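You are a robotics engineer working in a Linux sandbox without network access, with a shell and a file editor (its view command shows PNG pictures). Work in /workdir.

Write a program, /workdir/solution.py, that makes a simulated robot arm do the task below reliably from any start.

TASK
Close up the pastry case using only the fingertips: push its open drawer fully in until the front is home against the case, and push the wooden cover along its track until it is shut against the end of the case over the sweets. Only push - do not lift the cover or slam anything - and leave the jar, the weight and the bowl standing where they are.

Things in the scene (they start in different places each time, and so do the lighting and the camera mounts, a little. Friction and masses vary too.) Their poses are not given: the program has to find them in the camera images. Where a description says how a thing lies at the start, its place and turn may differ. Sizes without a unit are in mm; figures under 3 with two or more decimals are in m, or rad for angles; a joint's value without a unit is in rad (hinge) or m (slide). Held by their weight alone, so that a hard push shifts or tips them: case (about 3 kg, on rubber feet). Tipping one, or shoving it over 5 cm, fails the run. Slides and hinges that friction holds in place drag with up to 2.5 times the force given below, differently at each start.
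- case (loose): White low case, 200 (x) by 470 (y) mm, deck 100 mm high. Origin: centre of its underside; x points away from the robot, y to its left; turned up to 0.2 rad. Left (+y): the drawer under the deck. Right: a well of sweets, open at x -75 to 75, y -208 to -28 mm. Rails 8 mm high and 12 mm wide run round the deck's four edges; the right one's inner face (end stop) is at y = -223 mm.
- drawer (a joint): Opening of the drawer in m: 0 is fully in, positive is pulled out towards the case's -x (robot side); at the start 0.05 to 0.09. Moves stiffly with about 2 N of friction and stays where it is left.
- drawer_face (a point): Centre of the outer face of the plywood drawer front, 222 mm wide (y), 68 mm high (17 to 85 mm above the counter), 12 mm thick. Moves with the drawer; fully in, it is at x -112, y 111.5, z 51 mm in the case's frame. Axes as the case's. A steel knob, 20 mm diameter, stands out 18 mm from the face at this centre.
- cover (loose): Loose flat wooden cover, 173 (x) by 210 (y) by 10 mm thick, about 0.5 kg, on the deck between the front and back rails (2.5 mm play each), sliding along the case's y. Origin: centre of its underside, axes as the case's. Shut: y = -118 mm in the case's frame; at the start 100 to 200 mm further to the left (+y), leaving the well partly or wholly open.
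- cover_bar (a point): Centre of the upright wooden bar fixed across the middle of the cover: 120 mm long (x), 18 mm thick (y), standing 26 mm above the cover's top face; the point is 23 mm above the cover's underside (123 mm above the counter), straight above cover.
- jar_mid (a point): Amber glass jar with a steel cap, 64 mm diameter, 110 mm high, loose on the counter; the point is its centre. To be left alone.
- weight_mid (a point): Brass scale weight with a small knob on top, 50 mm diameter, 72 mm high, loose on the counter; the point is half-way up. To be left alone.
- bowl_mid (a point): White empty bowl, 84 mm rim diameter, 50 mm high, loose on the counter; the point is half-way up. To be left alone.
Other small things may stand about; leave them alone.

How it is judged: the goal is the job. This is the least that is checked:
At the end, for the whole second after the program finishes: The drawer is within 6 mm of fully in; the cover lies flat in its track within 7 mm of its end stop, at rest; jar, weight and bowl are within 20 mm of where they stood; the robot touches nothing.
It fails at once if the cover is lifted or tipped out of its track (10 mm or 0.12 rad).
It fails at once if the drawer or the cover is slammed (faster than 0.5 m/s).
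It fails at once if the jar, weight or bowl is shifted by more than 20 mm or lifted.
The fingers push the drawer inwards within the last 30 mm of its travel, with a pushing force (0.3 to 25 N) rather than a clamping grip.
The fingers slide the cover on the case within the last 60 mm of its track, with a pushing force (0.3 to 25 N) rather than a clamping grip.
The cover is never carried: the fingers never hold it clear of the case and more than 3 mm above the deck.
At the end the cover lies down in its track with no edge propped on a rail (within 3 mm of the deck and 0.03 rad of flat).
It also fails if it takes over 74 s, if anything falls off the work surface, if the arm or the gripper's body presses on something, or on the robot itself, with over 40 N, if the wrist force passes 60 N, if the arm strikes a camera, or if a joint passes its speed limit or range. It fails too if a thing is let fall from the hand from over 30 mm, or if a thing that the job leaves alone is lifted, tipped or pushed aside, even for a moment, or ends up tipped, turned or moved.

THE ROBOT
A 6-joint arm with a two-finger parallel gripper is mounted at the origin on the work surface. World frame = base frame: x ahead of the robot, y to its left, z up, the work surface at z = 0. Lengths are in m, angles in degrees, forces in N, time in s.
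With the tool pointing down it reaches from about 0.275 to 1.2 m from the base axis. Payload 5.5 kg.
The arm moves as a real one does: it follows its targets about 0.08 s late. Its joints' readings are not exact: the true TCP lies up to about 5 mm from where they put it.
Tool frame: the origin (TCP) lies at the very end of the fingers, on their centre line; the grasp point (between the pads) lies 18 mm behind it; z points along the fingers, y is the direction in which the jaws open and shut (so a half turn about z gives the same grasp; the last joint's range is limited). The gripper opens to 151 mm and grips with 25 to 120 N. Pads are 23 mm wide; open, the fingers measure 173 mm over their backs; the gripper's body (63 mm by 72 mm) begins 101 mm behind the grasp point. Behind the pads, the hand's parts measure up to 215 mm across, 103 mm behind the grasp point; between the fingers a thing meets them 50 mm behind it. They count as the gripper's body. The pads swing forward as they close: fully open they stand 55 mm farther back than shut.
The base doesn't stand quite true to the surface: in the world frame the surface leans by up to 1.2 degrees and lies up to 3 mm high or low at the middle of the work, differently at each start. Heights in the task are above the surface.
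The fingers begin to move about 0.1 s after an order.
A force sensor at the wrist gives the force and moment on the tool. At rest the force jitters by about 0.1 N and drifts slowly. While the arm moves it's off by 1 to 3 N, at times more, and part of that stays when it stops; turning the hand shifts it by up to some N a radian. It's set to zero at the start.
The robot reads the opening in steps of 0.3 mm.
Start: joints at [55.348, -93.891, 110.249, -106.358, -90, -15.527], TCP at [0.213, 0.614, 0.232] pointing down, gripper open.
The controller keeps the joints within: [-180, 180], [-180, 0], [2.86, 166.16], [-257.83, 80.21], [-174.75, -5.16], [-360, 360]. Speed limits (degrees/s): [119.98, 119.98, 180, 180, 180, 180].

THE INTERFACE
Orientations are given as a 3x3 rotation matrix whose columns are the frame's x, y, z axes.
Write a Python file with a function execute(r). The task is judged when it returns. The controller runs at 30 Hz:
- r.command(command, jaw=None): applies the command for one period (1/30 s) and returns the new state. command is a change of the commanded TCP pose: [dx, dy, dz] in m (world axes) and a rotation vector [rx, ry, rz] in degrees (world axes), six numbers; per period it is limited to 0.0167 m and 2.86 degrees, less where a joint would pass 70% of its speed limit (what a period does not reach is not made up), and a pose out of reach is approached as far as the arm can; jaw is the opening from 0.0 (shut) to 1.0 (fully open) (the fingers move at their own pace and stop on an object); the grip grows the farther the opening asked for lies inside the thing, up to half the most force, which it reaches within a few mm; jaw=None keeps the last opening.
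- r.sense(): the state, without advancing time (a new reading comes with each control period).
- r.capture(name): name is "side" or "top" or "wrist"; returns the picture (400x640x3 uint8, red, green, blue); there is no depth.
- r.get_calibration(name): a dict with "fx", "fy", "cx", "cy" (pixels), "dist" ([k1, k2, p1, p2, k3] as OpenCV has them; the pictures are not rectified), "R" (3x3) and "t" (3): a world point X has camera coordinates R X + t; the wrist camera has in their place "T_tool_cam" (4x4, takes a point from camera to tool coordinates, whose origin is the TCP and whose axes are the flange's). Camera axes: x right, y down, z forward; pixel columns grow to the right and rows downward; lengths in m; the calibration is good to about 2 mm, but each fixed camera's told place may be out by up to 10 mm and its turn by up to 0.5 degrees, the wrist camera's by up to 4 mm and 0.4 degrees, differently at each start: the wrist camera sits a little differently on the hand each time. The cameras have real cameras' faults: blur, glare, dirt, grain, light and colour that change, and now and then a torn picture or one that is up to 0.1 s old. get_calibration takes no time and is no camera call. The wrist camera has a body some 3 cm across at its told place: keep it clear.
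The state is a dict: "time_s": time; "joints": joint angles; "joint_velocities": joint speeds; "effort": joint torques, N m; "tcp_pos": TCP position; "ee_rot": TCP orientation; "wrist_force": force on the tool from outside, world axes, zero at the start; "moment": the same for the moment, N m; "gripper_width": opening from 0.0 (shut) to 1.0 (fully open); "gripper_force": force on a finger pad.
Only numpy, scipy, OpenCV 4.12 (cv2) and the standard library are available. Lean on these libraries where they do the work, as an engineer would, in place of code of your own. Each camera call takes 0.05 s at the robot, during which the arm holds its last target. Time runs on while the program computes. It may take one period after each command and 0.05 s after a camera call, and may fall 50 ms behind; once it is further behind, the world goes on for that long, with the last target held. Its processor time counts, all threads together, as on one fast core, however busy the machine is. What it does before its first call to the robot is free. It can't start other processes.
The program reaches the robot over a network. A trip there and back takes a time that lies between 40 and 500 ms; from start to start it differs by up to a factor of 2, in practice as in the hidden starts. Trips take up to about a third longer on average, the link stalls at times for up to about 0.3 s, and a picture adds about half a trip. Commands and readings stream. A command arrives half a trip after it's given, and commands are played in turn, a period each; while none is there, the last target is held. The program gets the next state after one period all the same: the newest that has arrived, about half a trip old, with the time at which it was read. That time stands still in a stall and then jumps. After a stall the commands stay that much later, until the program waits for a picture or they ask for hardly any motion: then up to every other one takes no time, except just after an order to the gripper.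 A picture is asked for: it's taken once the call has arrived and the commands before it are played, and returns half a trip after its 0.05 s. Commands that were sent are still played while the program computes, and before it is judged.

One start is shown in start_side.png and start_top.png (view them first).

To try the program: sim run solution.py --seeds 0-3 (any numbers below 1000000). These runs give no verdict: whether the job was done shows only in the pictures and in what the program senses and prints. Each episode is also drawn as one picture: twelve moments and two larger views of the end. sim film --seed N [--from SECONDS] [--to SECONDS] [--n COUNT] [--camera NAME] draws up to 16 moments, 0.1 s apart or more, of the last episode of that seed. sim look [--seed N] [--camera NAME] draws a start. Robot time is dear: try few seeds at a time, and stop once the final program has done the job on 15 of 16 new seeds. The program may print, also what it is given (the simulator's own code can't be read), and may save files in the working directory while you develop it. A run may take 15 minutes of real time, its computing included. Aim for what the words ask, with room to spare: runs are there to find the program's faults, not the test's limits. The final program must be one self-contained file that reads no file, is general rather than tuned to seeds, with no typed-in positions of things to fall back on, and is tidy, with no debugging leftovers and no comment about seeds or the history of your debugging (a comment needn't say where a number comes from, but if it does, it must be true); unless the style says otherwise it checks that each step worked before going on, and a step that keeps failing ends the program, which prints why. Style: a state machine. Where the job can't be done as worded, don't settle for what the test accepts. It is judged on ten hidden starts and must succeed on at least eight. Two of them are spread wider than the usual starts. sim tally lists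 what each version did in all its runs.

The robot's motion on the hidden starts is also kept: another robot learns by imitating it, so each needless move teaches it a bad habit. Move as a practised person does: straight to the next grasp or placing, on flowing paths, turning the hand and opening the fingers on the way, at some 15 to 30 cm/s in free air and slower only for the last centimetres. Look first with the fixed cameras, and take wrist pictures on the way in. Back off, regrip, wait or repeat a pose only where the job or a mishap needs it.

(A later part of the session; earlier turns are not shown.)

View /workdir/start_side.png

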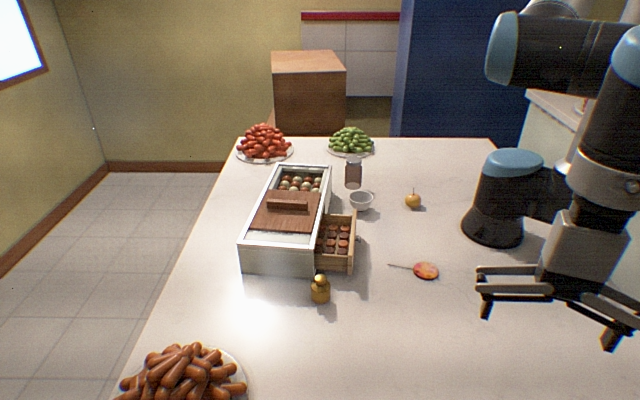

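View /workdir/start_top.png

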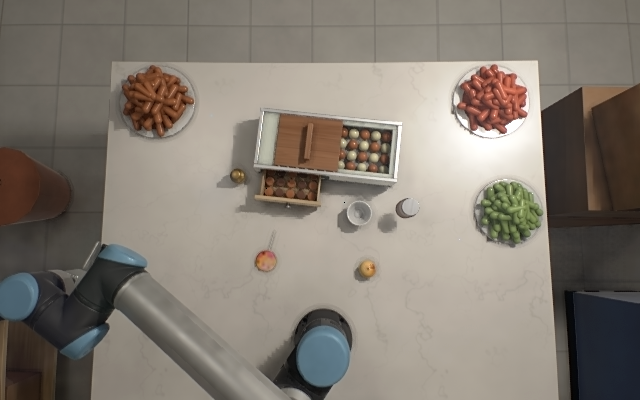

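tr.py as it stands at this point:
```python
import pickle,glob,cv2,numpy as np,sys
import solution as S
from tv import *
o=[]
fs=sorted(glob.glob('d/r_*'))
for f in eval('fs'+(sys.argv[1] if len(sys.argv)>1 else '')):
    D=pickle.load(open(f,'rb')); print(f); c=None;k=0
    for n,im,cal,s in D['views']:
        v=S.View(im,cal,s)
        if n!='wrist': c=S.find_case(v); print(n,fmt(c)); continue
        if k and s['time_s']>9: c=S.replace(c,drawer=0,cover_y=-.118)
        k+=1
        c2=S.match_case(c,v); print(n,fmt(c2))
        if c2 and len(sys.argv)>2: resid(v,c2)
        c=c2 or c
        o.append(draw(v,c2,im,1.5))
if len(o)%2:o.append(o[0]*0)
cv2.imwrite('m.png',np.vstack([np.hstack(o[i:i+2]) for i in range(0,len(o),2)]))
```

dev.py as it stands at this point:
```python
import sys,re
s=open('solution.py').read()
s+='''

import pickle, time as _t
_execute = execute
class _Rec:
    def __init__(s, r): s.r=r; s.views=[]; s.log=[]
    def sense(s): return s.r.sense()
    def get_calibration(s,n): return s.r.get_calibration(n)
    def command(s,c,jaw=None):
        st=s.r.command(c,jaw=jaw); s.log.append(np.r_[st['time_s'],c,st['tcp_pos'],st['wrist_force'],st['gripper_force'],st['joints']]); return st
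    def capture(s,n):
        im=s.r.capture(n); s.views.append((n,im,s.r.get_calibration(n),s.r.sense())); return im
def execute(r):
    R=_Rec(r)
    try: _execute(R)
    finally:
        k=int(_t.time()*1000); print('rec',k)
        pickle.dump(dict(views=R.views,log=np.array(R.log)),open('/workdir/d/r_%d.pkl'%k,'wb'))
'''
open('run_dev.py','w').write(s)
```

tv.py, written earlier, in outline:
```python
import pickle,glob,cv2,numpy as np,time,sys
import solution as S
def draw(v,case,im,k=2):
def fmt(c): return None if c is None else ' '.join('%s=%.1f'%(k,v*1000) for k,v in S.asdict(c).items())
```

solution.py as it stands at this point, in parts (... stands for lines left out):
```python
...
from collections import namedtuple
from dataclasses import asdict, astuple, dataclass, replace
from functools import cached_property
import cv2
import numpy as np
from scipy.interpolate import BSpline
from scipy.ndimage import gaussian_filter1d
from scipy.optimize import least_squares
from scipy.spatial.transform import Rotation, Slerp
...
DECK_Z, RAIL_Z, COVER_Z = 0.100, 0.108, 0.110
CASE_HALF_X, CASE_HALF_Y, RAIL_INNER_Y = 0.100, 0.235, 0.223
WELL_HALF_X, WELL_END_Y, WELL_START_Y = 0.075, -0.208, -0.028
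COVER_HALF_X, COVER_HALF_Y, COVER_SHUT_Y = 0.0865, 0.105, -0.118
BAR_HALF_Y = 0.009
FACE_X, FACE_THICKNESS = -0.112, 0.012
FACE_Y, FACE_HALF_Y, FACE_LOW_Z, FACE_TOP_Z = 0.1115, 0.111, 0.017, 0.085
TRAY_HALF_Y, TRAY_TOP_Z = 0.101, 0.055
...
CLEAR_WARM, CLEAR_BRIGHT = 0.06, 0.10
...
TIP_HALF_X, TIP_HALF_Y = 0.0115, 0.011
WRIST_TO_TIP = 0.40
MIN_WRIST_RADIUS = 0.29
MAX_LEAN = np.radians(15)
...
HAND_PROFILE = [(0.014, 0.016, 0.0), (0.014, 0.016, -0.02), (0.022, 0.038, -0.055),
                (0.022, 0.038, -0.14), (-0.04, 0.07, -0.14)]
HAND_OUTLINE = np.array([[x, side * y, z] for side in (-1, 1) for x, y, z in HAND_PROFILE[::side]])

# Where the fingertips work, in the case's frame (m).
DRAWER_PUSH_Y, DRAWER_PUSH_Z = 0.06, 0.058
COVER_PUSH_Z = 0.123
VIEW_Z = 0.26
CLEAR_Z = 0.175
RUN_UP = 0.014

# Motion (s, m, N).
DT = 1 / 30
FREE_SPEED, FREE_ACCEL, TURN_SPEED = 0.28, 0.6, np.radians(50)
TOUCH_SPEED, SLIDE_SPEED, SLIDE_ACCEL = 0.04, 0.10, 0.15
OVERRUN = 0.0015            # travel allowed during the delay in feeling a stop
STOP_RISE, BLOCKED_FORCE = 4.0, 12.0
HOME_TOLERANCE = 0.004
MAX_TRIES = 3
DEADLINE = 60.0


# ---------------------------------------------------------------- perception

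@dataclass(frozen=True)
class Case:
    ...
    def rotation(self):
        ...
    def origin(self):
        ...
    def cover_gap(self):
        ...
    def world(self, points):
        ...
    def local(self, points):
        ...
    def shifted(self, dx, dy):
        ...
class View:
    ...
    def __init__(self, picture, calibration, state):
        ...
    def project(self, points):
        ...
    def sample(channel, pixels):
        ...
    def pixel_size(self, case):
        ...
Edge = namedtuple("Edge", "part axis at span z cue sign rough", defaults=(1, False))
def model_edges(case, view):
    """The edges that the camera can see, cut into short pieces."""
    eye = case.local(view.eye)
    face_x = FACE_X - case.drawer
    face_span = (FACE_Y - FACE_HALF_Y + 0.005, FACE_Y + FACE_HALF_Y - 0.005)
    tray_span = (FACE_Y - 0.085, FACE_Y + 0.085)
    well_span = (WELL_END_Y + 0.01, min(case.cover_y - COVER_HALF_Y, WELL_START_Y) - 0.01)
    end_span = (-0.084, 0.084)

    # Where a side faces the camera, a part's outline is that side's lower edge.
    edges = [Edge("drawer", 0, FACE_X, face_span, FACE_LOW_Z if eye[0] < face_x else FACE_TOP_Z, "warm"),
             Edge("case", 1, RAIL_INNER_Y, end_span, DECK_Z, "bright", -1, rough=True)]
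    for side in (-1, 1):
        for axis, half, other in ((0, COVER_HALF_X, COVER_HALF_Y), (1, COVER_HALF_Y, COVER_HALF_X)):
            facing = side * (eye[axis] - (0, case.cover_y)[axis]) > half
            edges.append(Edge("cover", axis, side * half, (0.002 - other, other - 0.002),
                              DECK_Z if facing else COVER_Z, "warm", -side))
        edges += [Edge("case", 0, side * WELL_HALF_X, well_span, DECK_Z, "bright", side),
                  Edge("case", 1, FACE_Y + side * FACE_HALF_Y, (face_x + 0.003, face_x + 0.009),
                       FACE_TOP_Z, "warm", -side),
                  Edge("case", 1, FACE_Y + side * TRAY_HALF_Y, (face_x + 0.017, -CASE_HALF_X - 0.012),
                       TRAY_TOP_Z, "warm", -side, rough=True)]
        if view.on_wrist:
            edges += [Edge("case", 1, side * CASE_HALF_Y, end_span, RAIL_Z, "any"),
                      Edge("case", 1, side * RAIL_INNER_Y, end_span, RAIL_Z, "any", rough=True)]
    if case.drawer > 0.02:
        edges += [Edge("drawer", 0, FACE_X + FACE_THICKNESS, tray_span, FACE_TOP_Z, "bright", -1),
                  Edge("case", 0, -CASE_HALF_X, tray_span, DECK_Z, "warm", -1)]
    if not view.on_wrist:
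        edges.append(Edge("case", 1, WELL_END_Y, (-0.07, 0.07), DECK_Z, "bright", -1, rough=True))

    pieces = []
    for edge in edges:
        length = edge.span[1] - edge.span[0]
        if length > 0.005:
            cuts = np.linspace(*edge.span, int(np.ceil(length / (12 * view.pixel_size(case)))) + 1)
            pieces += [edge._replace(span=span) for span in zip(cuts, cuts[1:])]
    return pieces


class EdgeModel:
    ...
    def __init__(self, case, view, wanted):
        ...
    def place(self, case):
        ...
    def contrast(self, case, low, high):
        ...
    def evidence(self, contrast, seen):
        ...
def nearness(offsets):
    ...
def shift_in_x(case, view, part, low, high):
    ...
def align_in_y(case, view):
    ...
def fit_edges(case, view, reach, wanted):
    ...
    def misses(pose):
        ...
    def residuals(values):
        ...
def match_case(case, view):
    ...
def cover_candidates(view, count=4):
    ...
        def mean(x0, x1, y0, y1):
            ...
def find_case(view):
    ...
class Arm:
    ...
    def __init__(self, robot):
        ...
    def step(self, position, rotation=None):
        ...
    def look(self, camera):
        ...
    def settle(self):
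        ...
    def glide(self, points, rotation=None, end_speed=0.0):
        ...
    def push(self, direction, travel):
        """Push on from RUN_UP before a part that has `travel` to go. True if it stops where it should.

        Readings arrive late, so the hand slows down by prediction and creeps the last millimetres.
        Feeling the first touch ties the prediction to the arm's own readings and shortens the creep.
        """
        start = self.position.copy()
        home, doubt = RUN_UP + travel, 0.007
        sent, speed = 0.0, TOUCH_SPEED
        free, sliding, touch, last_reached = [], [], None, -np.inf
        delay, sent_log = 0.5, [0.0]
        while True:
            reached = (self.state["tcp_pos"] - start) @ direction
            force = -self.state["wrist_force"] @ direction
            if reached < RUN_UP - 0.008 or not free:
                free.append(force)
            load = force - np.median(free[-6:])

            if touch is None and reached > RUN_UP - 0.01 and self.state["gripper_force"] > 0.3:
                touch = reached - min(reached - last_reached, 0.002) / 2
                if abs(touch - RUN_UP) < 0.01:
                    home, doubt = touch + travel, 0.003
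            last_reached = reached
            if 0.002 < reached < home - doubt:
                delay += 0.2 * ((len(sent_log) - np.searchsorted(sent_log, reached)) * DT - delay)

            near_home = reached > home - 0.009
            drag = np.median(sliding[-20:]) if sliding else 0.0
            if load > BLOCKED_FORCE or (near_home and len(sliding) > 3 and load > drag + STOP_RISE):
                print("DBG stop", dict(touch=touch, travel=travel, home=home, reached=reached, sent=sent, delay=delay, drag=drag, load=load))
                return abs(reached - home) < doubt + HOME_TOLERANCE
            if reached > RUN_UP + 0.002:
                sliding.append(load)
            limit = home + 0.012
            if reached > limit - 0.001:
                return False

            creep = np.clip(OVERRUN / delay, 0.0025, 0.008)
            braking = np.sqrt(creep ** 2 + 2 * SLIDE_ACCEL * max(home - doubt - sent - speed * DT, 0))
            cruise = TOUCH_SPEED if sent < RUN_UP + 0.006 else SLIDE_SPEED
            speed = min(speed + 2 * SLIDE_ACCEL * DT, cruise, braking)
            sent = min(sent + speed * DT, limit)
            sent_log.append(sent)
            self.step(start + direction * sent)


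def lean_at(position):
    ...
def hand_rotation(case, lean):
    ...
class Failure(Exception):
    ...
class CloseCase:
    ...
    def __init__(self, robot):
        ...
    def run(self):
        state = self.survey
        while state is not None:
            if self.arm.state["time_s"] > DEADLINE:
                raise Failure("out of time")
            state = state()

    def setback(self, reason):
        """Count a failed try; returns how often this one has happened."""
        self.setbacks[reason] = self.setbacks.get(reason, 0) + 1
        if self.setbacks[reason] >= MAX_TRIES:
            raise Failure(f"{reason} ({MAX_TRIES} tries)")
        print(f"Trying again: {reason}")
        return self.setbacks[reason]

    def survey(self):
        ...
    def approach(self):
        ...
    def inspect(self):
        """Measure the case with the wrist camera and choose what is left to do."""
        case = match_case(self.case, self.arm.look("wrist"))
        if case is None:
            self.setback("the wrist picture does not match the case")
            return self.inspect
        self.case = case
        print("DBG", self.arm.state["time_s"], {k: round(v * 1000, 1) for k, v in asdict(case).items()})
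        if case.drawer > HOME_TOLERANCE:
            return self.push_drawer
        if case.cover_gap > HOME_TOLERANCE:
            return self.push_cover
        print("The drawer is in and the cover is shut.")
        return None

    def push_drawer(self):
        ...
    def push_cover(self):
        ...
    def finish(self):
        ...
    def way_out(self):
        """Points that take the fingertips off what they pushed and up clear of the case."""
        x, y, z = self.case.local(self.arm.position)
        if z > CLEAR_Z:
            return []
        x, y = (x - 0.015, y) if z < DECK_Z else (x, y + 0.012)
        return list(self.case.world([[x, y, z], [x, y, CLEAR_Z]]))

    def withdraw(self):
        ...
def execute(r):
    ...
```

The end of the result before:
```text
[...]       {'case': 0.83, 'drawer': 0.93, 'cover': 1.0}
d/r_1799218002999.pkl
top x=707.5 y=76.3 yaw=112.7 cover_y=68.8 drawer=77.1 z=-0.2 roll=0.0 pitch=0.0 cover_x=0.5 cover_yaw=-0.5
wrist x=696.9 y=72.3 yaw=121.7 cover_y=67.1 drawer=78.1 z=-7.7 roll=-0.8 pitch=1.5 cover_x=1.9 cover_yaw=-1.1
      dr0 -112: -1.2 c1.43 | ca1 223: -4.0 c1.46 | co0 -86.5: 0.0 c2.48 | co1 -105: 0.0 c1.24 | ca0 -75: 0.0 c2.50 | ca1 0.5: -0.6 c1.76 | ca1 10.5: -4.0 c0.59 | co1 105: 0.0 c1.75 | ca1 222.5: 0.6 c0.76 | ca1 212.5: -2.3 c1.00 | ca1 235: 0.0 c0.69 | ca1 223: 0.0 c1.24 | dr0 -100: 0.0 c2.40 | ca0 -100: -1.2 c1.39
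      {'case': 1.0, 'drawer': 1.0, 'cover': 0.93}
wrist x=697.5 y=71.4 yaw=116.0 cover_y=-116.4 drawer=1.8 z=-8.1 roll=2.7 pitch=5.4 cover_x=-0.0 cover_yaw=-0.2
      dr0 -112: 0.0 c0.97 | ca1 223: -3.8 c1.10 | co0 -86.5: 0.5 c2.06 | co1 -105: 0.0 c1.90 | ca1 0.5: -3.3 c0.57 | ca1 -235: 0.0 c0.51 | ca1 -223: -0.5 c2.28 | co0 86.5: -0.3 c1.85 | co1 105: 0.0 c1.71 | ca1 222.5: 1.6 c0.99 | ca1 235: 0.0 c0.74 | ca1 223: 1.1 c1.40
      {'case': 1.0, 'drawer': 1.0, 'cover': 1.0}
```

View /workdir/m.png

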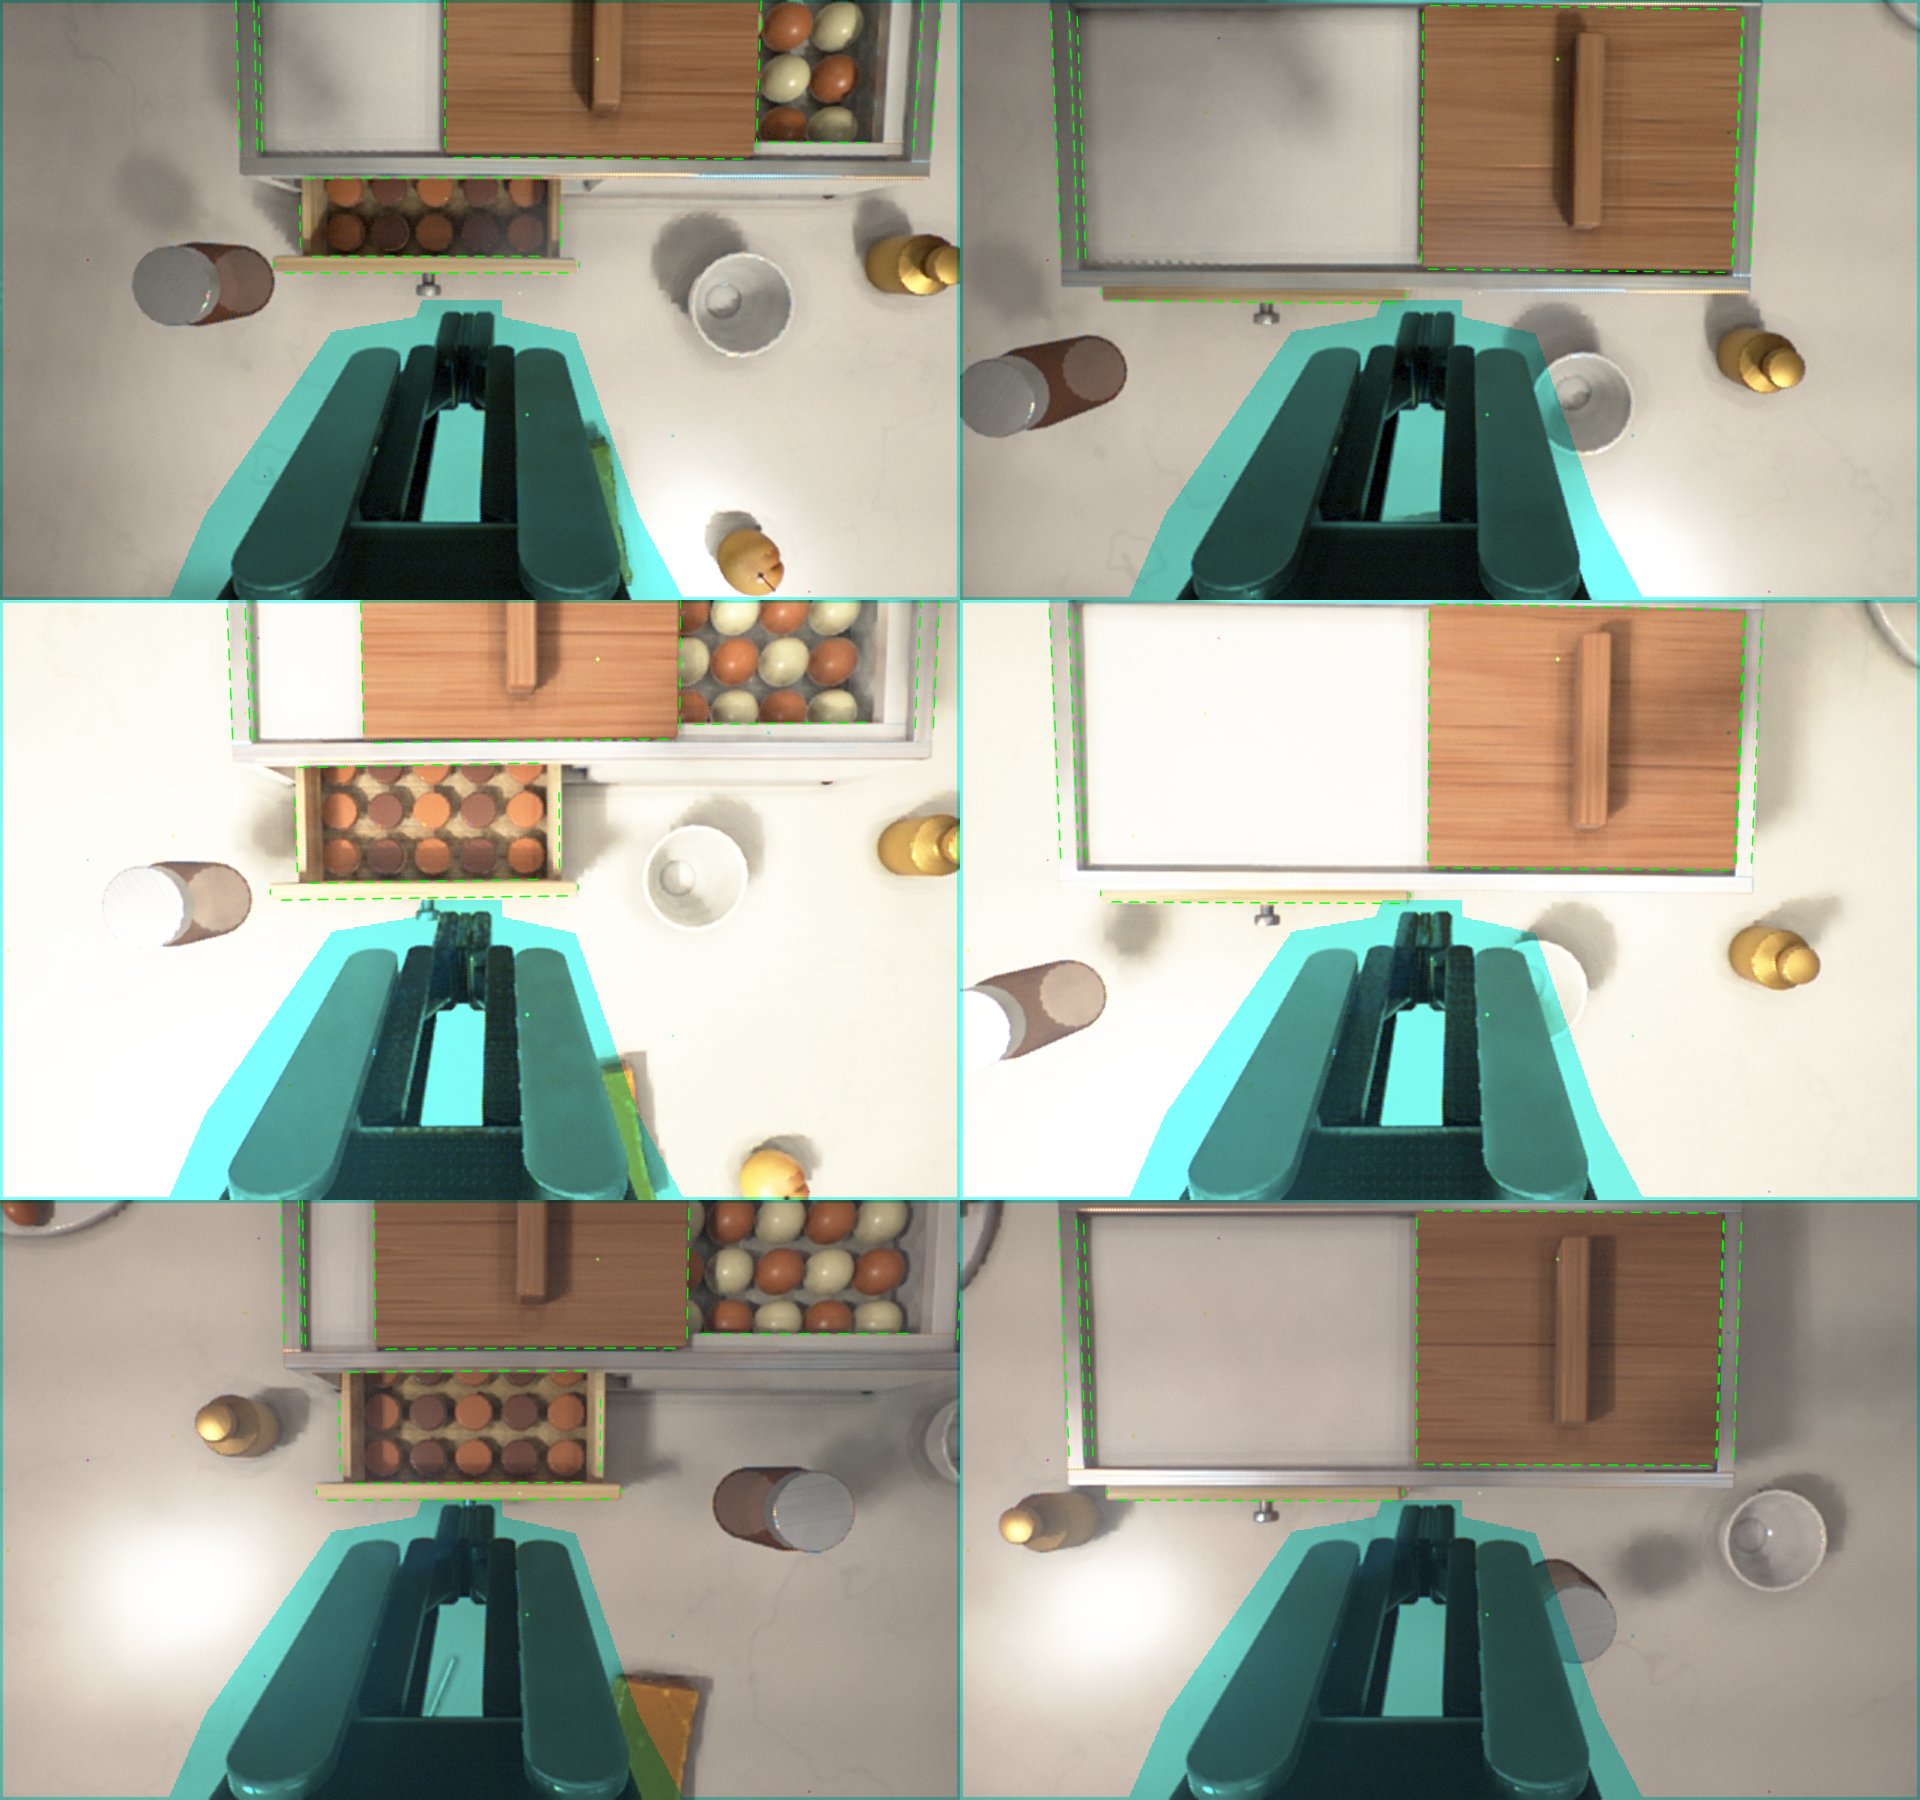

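```bash
cd /workdir; python3 - <<'E'
s=open('solution.py').read()
def rep(a,b):
    global s
    assert s.count(a)==1,a
    s=s.replace(a,b)
rep('''RAIL_Z, "any", rough=True)]
''','''RAIL_Z, "any", rough=True)]
            if side * eye[0] < CASE_HALF_X:
                edges.append(Edge("case", 0, side * CASE_HALF_X, (-0.22, 0.22), RAIL_Z, "any"))
''')
rep('''            if touch is None and reached > RUN_UP - 0.01 and self.state["gripper_force"] > 0.3:
                touch = reached - min(reached - last_reached, 0.002) / 2
                if abs(touch - RUN_UP) < 0.01:
                    home, doubt = touch + travel, 0.003
''','''            if touch is None and self.state["gripper_force"] > TOUCH_FORCE:
                touch, spread = (reached + last_reached) / 2, (reached - last_reached) / 2
                if abs(touch - RUN_UP) < 0.01 and spread < 0.004:
                    home, doubt = touch + travel, 0.002 + spread
''')
rep("STOP_RISE, BLOCKED_FORCE = 4.0, 12.0","TOUCH_FORCE, STOP_RISE, BLOCKED_FORCE = 0.2, 4.0, 12.0")
rep("HOME_TOLERANCE = 0.004","HOME_TOLERANCE = 0.005")
rep("MAX_TRIES = 3\nDEADLINE = 60.0","MAX_TRIES = 4\nLAST_RETRY_TIME = 52.0")
rep('''            if self.arm.state["time_s"] > DEADLINE:
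                raise Failure("out of time")
''','')
rep('''        if self.setbacks[reason] >= MAX_TRIES:
            raise Failure(f"{reason} ({MAX_TRIES} tries)")''','''        if self.setbacks[reason] >= MAX_TRIES or self.arm.state["time_s"] > LAST_RETRY_TIME:
            raise Failure(f"{reason} (tries: {self.setbacks[reason]})")''')
rep('''            self.setback("the wrist picture does not match the case")
''','''            if self.setback("the wrist picture does not match the case") > 1:
                # Glare or dirt may hide an edge: look from a little higher up and farther in.
                self.arm.glide([self.arm.position + self.case.rotation.apply([0.02, 0, 0.03])])
                self.arm.settle()
''')
rep("CLEAR_Z = 0.175","CLEAR_Z = 0.17")
rep("if z > CLEAR_Z:","if z > CLEAR_Z - 0.01:")
rep('print("DBG stop", dict(touch=touch, travel=travel, home=home, reached=reached, sent=sent, delay=delay, drag=drag, load=load))','print("DBG stop t=%.1f touch %.1f travel %.1f err %.1f doubt %.1f over %.1f delay %.2f drag %.1f load %.1f" % (self.state["time_s"], (touch or -1)*1e3-14, travel*1e3, (reached-home)*1e3, doubt*1e3, (sent-reached)*1e3, delay, drag, load), self.state["wrist_force"].round(1))')
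rep("{k: round(v * 1000, 1) for k, v in asdict(case).items()}","' '.join('%s=%.1f' % (k, v * 1000) for k, v in asdict(case).items())")
open('solution.py','w').write(s)
E
python3 tr.py; python3 dev.py; sim run run_dev.py --seeds 3-8
```

```text
d/r_1799217966808.pkl
top x=653.8 y=-59.7 yaw=-178.7 cover_y=-14.8 drawer=52.2 z=0.1 roll=-0.0 pitch=-0.0 cover_x=0.3 cover_yaw=-0.4
wrist x=660.2 y=-69.2 yaw=-179.9 cover_y=-10.2 drawer=54.0 z=-6.5 roll=-2.3 pitch=-1.0 cover_x=0.2 cover_yaw=-1.7
wrist x=661.4 y=-69.3 yaw=-185.2 cover_y=-116.4 drawer=-0.4 z=-8.2 roll=-1.2 pitch=0.6 cover_x=-0.9 cover_yaw=-1.4
d/r_1799217983613.pkl
top x=704.4 y=-54.2 yaw=-207.7 cover_y=38.7 drawer=81.4 z=-0.1 roll=-0.0 pitch=-0.0 cover_x=0.5 cover_yaw=0.2
wrist x=693.7 y=-56.6 yaw=-179.6 cover_y=40.6 drawer=79.9 z=-2.5 roll=-2.4 pitch=0.8 cover_x=2.0 cover_yaw=-2.2
wrist x=693.4 y=-57.0 yaw=-182.9 cover_y=-118.0 drawer=-1.7 z=-4.0 roll=16.3 pitch=3.2 cover_x=1.2 cover_yaw=-1.4
d/r_1799218002999.pkl
top x=707.5 y=76.3 yaw=112.7 cover_y=68.8 drawer=77.1 z=-0.2 roll=0.0 pitch=0.0 cover_x=0.5 cover_yaw=-0.5
wrist x=696.9 y=72.3 yaw=121.7 cover_y=67.1 drawer=78.1 z=-7.7 roll=-0.8 pitch=1.5 cover_x=1.9 cover_yaw=-1.1
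wrist x=695.9 y=71.3 yaw=120.2 cover_y=-116.5 drawer=-0.2 z=-7.9 roll=3.2 pitch=5.7 cover_x=1.0 cover_yaw=-2.5
seed 3: ran (17.97 s, 0.26 s of it while the program computed)
  peaks (forces smoothed over 0.04 s; joint_speed as a share of its limit): {'wrist_N': 19.55, 'joint_speed': 0.45}
  printed:
    DBG 4.2417 x=608.9 y=-129.1 yaw=39.8 cover_y=28.8 drawer=53.9 z=-7.3 roll=0.9 pitch=-0.1 cover_x=-1.2 cover_yaw=2.8
    DBG stop t=8.5 touch 0.9 travel 53.9 err 0.5 doubt 2.7 over 1.5 delay 0.48 drag 4.8 load 9.3 [-9.4 -2.   7.5]
    DBG stop t=14.3 touch 0.9 travel 146.8 err 1.0 doubt 2.7 over 1.7 delay 0.48 drag 1.7 load 6.5 [-1.1  6.1  2.1]
    DBG 16.475 x=609.2 y=-129.7 yaw=38.5 cover_y=-117.3 drawer=-2.1 z=-6.4 roll=12.1 pitch=-3.1 cover_x=0.2 cover_yaw=0.4
    The drawer is in and the cover is shut.
    rec 1799218318908
seed 4: ran (18.17 s, 0.32 s of it while the program computed)
  peaks (forces smoothed over 0.04 s; joint_speed as a share of its limit): {'wrist_N': 12.4, 'joint_speed': 0.3}
  printed:
    DBG 3.625 x=685.2 y=-2.0 yaw=-150.0 cover_y=60.2 drawer=72.5 z=-3.9 roll=-1.0 pitch=0.7 cover_x=2.4 cover_yaw=-0.1
    DBG stop t=8.7 touch -1.5 travel 72.5 err 1.9 doubt 2.6 over 1.6 delay 0.57 drag 4.0 load 8.3 [-8.8 -2.   2.8]
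    DBG stop t=14.7 touch -1.8 travel 178.2 err 1.3 doubt 2.6 over 1.8 delay 0.43 drag 1.7 load 6.4 [-0.8  7.4  1.6]
    DBG 16.625 x=684.3 y=-3.7 yaw=-163.5 cover_y=-116.0 drawer=-0.7 z=-6.3 roll=5.7 pitch=6.4 cover_x=0.6 cover_yaw=3.4
    The drawer is in and the cover is shut.
    rec 1799218309267
seed 5: ran (17.91 s, 0.21 s of it while the program computed)
  peaks (forces smoothed over 0.04 s; joint_speed as a share of its limit): {'wrist_N': 17.44, 'joint_speed': 0.33}
  printed:
    DBG 4.175 x=666.0 y=-39.1 yaw=-89.3 cover_y=20.9 drawer=53.1 z=-7.8 roll=1.1 pitch=0.2 cover_x=-1.6 cover_yaw=0.0
    DBG stop t=8.0 touch -3.5 travel 53.1 err -0.9 doubt 2.6 over 1.6 delay 0.55 drag 3.3 load 7.9 [-7.3  0.6  6.1]
    DBG stop t=14.2 touch -2.5 travel 138.9 err 1.6 doubt 2.6 over 1.6 delay 0.56 drag 1.2 load 5.6 [0.2 5.2 0.7]
    DBG 16.3917 x=664.9 y=-43.4 yaw=-83.1 cover_y=-115.7 drawer=-0.3 z=-16.5 roll=-9.0 pitch=-1.6 cover_x=-1.0 cover_yaw=-2.1
    The drawer is in and the cover is shut.
    rec 1799218308656
seed 6: ran (19.04 s, 0.24 s of it while the program computed)
  peaks (forces smoothed over 0.04 s; joint_speed as a share of its limit): {'wrist_N': 14.93, 'joint_speed': 0.36}
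  printed:
    DBG 4.1833 x=684.2 y=-63.8 yaw=-37.6 cover_y=48.1 drawer=87.6 z=-1.5 roll=-3.0 pitch=0.4 cover_x=2.5 cover_yaw=-2.0
    DBG stop t=9.4 touch 0.1 travel 87.6 err 2.1 doubt 2.5 over 1.7 delay 0.55 drag 3.0 load 7.0 [-6.9 -3.4  1.6]
    DBG stop t=15.4 touch 0.9 travel 166.1 err -0.3 doubt 3.3 over 1.6 delay 0.55 drag 1.3 load 5.7 [0.4 4.8 0.9]
    DBG 17.4917 x=684.0 y=-64.8 yaw=-46.1 cover_y=-117.2 drawer=-0.6 z=-2.4 roll=8.3 pitch=6.1 cover_x=2.0 cover_yaw=-2.2
    The drawer is in and the cover is shut.
    rec 1799218317744
seed 7: ran (17.49 s, 0.31 s of it while the program computed)
  peaks (forces smoothed over 0.04 s; joint_speed as a share of its limit): {'wrist_N': 15.94, 'joint_speed': 0.4}
  printed:
    DBG 3.6583 x=555.4 y=48.7 yaw=-97.6 cover_y=-17.8 drawer=60.8 z=-3.7 roll=-0.5 pitch=1.2 cover_x=1.7 cover_yaw=-1.4
    DBG stop t=8.4 touch 0.2 travel 60.8 err 1.5 doubt 2.6 over 1.7 delay 0.53 drag 2.4 load 6.9 [-7.  -1.6  5. ]
    DBG stop t=13.7 touch 1.2 travel 100.2 err -0.2 doubt 2.6 over 1.5 delay 0.67 drag 2.2 load 6.4 [ 0.8  5.7 -0.1]
    DBG 15.8 x=555.4 y=49.0 yaw=-101.0 cover_y=-118.5 drawer=-1.8 z=-1.7 roll=11.1 pitch=1.0 cover_x=0.8 cover_yaw=1.6
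    The drawer is in and the cover is shut.
    rec 1799218382392
seed 8: ran (16.76 s, 0.17 s of it while the program computed)
  peaks (forces smoothed over 0.04 s; joint_speed as a share of its limit): {'wrist_N': 14.01, 'joint_speed': 0.38}
  printed:
    DBG 3.4333 x=627.8 y=82.2 yaw=117.8 cover_y=25.2 drawer=83.8 z=-4.3 roll=-3.0 pitch=0.7 cover_x=1.8 cover_yaw=0.6
    DBG stop t=7.8 touch 0.5 travel 83.8 err 0.7 doubt 2.6 over 1.7 delay 0.42 drag 4.0 load 8.7 [-8.6 -3.5  4.1]
    DBG stop t=13.4 touch -2.8 travel 143.2 err 0.6 doubt 2.7 over 1.3 delay 0.53 drag 0.9 load 5.1 [-1.   6.1  0.2]
    DBG 15.3333 x=628.5 y=83.0 yaw=120.0 cover_y=-116.0 drawer=-0.9 z=-5.9 roll=5.8 pitch=3.6 cover_x=-1.5 cover_yaw=-0.5
    The drawer is in and the cover is shut.
    rec 1799218385404
seed 3 drawn, picture: /workdir/pics/film_12_3.png
seed 4 drawn, picture: /workdir/pics/film_12_4.png
seed 5 drawn, picture: /workdir/pics/film_12_5.png
seed 6 drawn, picture: /workdir/pics/film_12_6.png
seed 7 drawn, picture: /workdir/pics/film_12_7.png
seed 8 drawn, picture: /workdir/pics/film_12_8.png
6 run
```

```bash
cd /workdir; python3 tr.py '[3:]' >/dev/null; python3 -c "
import cv2;im=cv2.imread('m.png');import numpy as np;h=im.shape[0]//2;cv2.imwrite('m.png',cv2.resize(np.hstack([im[:h],im[h:]]),None,fx=.55,fy=.55,interpolation=cv2.INTER_AREA))"; sim film --seed 7 --from 3.5 --to 15.5 --n 16 --camera side
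```

View /workdir/m.png

View /workdir/pics/film_12_7.png

```text
picture: /workdir/pics/part_0_7.png
```

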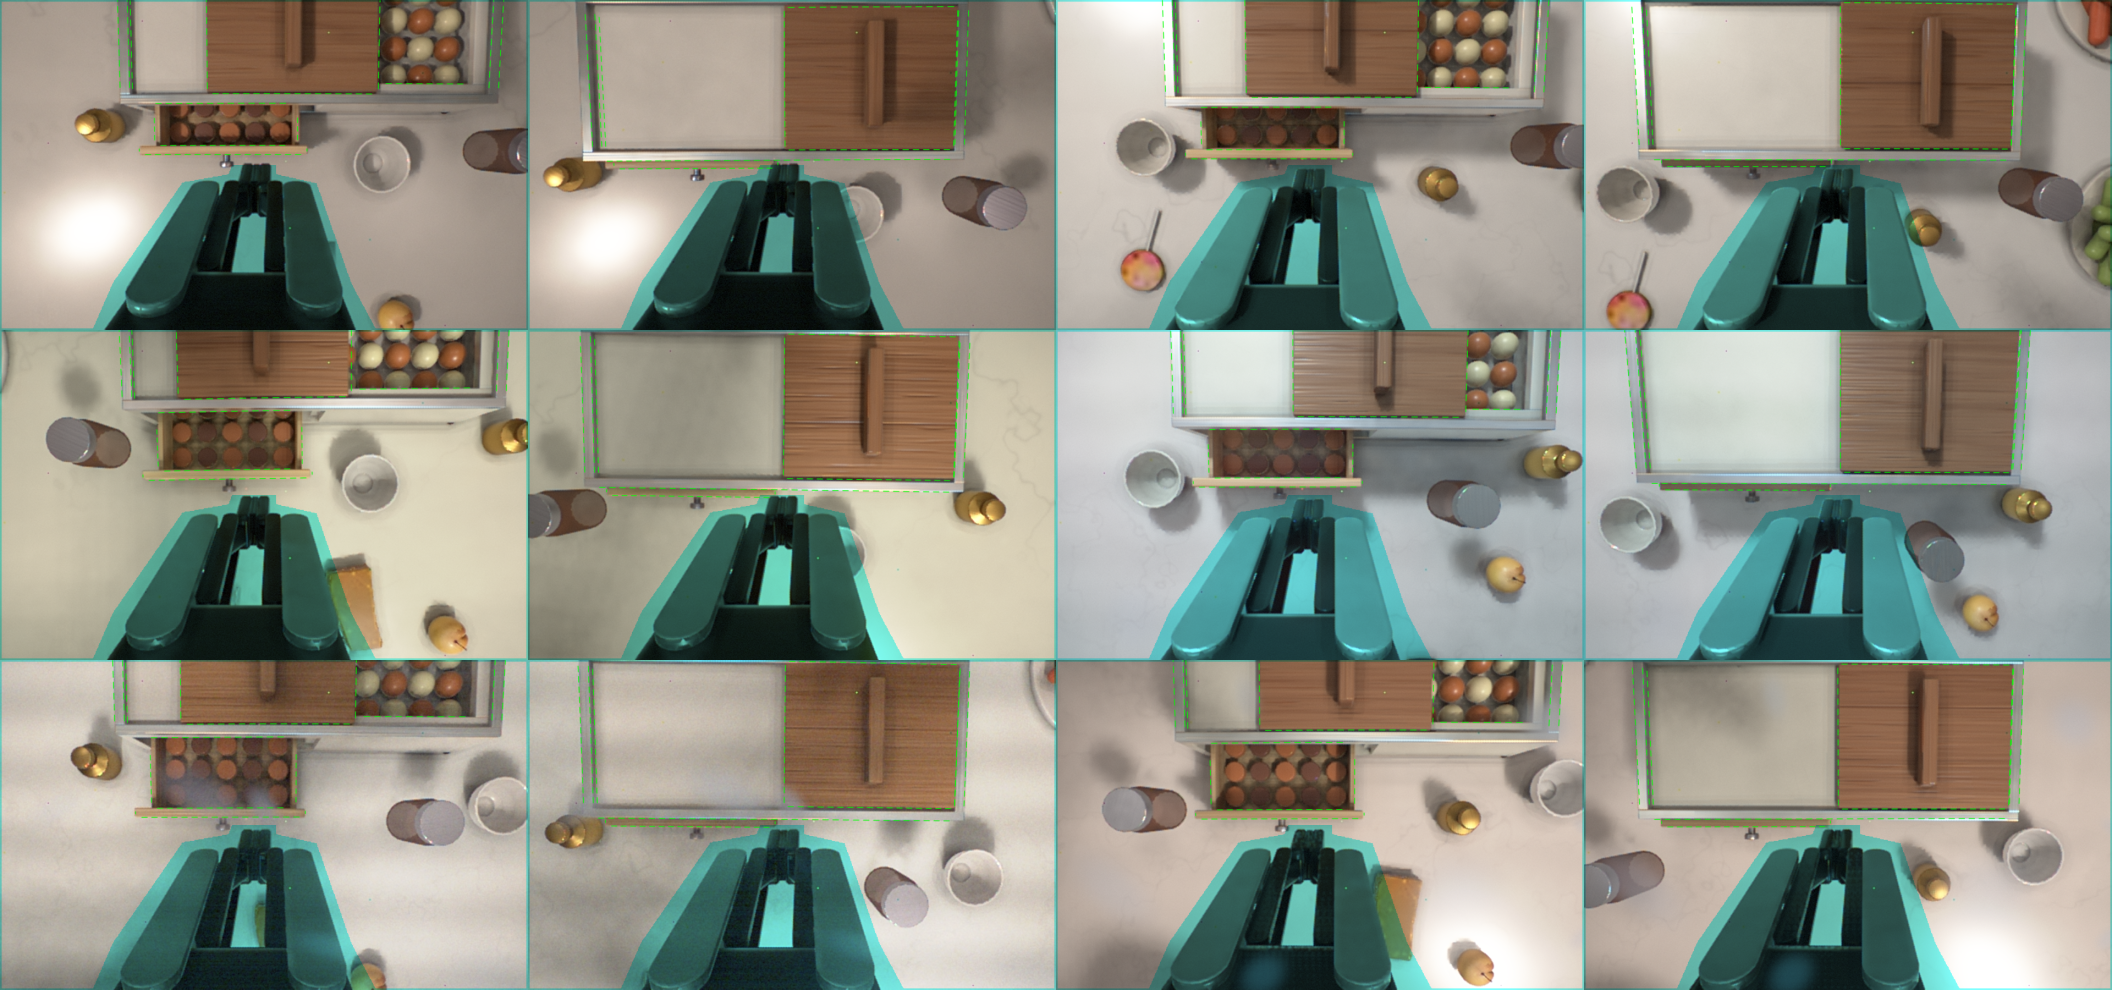

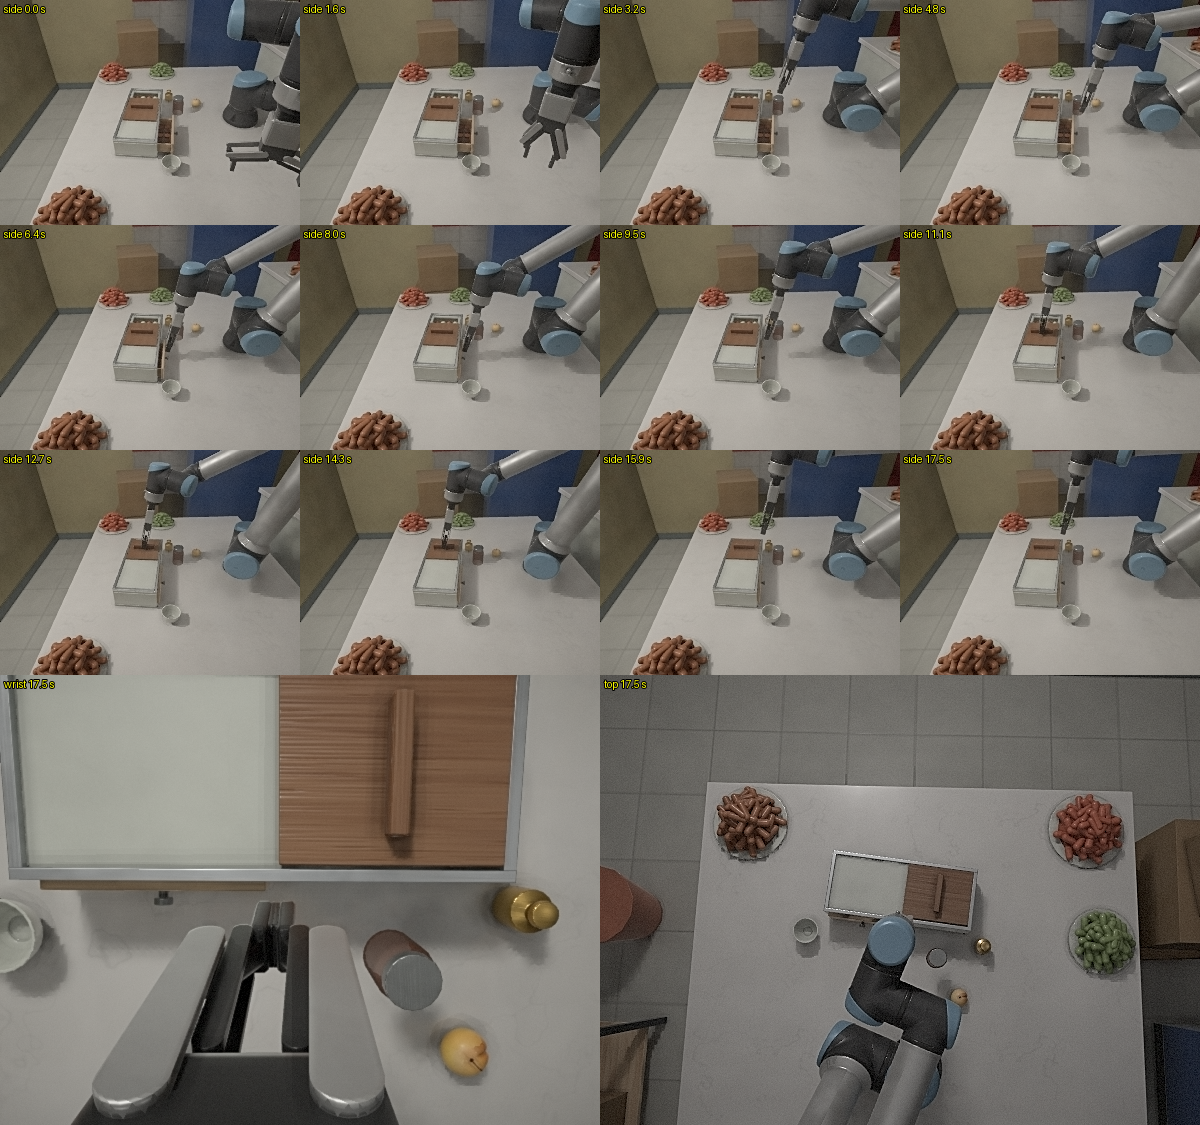

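```bash
cd /workdir; cat > stress.py <<'E'
import os;os.environ['OMP_NUM_THREADS']=os.environ['OPENBLAS_NUM_THREADS']='1'
import pickle,glob,cv2,numpy as np,sys,multiprocessing as mp
import solution as S
from tv import fmt
cv2.setNumThreads(1)
def degrade(im,g):
    f=im.astype(np.float32)
    f=cv2.GaussianBlur(f,(0,0),g.uniform(.3,1.1))
    yy,xx=np.mgrid[:400,:640]
    for _ in range(2):
        a=g.uniform(0,.6)*np.exp(-((xx-g.uniform(150,600))**2+(yy-g.uniform(0,220))**2)/2/g.uniform(15,50)**2)[...,None]
        f=f*(1-a)+a*g.choice([90,160,255])
    f=f*np.exp(g.uniform(-.6,.25))*np.exp(g.normal(0,.06,3))
    return np.clip(f+g.normal(0,g.uniform(0,7),f.shape),0,255).astype(np.uint8)
def job(f):
    g=np.random.default_rng(int(f[-10:-4])); D=pickle.load(open(f,'rb')); out=[]; V=D['views']
    top=S.find_case(S.View(*V[0][1:])); W=[v for v in V if v[0]=='wrist']
    ref=S.match_case(top,S.View(*W[0][1:]))
    for k in range(N):
        c=S.find_case(S.View(degrade(V[0][1],g),*V[0][2:]))
        out.append(('top',f,None if c is None else np.array(S.astuple(c))-S.astuple(top)))
        c=S.replace(top,x=top.x+g.normal(0,.007),y=top.y+g.normal(0,.008),yaw=top.yaw+g.normal(0,.012),cover_y=top.cover_y+g.normal(0,.008),drawer=top.drawer+g.normal(0,.004))
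        c=S.match_case(c,S.View(degrade(W[0][1],g),*W[0][2:]))
        out.append(('first',f,None if c is None else np.array(S.astuple(c))-S.astuple(ref)))
        end=S.replace(ref,drawer=0.,cover_y=-.118)
        c=S.match_case(end,S.View(degrade(W[-1][1],g),*W[-1][2:]))
        out.append(('last',f,None if c is None else np.array(S.astuple(c))-S.astuple(end)))
    return out
N=int(sys.argv[1])
np.set_printoptions(precision=1,suppress=True,linewidth=200)
R=sum(mp.Pool(4).map(job,sorted(glob.glob('d/r_*'))),[])
print('x y yaw cover drawer z roll pitch')
for k,lim in(('top',[15,20,40,20,15,99]),('first',[4,4,20,3,2.5,4]),('last',[5,5,30,4,4,6])):
    a=[r for r in R if r[0]==k]; ok=np.array([r[2] for r in a if r[2] is not None])*1000
    print(k,len(a),'none',[r[1][-10:-4] for r in a if r[2] is None],'\n  mean',ok.mean(0),'\n  sd',ok.std(0))
    for r in a:
        if r[2] is not None and (abs(r[2][:6])*1000>lim).any(): print('   bad',r[1][-10:-4],r[2]*1000)
E
time python3 stress.py 12
```

```text
x y yaw cover drawer z roll pitch
top 108 none [] 
  mean [-0.3 -0.4  0.6  0.3 -0.4 -0.1 -0.   0.  -0.   0.1] 
  sd [0.6 2.2 3.9 2.3 1.2 0.1 0.  0.  0.1 0.2]
first 108 none [] 
  mean [ 0.3 -0.3 -1.1  0.3  0.3 -0.3  0.3 -0.1 -0.2  0.4] 
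  sd [0.6 1.2 3.8 1.5 1.3 1.5 0.8 0.3 0.7 0.9]
   bad 983613 [  0.8  -8.9   2.3  10.7  -7.9 -11.    1.1  -1.   -0.3  -0.2]
   bad 983613 [ 0.5 -8.4  4.5 10.4  1.5 -9.9  4.4 -0.7  0.2  0.4]
   bad 309267 [  2.2  -1.2 -14.6   0.4   3.6  -0.1   1.6  -0.3  -2.2   2.8]
   bad 309267 [  2.4  -1.4 -14.6   0.7   4.   -0.2   1.9  -0.7  -2.4   2.9]
   bad 309267 [  2.3  -1.3 -14.5   0.2   3.9  -0.1   1.5  -0.4  -2.7   3.8]
   bad 309267 [  2.3  -1.2 -13.5   0.5   3.6  -0.1   1.8  -0.6  -2.4   3.3]
   bad 309267 [  2.1  -1.2 -12.9   0.7   3.5  -0.3   1.9  -0.6  -2.5   3.1]
   bad 309267 [  2.3  -1.2 -13.7   0.4   3.7  -0.2   2.   -0.6  -2.4   3.4]
   bad 309267 [  2.3  -1.4 -14.3   0.7   3.9  -0.3   2.2  -0.6  -2.4   3. ]
   bad 309267 [  2.3  -1.3 -14.1   0.5   3.8  -0.1   2.1  -0.6  -2.5   3.5]
last 108 none ['308656'] 
  mean [-0.3 -0.8 -3.6  1.1 -1.1 -1.5  7.1  1.7 -0.6  0.3] 
  sd [0.7 1.3 4.9 0.9 0.7 2.8 7.3 2.8 1.1 2. ]
   bad 308656 [-1.7 -4.4  4.1  2.6 -0.5 -8.7 -9.8 -1.4  1.3 -1.1]
   bad 308656 [ -1.1  -3.6   6.3   1.3  -0.1  -9.4 -12.6  -2.2   0.7  -2. ]
   bad 308656 [ -1.7  -3.7   3.    1.6  -0.4  -9.4 -12.7  -1.6   1.7  -0.4]
   bad 308656 [ -1.5  -3.9   5.    1.8  -0.6  -9.4 -10.4  -1.3   1.2  -1.4]
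   bad 308656 [-1.3 -4.4  4.9  2.6 -0.3 -8.6 -8.8 -2.2  0.9 -1.2]
   bad 308656 [-1.3 -4.4  5.8  2.5 -0.3 -8.6 -9.7 -1.5  0.8 -2. ]
   bad 308656 [-1.1 -4.5  6.7  2.7 -0.3 -8.5 -9.5 -2.3  0.9 -1.8]
   bad 308656 [ -1.2  -3.8   6.1   1.7  -0.3  -9.1 -12.3  -3.2   1.2  -1.1]
   bad 308656 [-1.2 -4.4  6.3  2.5 -0.3 -8.5 -9.8 -1.7  0.7 -2.2]
   bad 308656 [ -1.1  -3.6   6.    1.5  -0.2  -9.4 -11.6  -2.1   0.8  -1.6]

real	0m58.523s
user	2m41.022s
sys	0m9.158s
```

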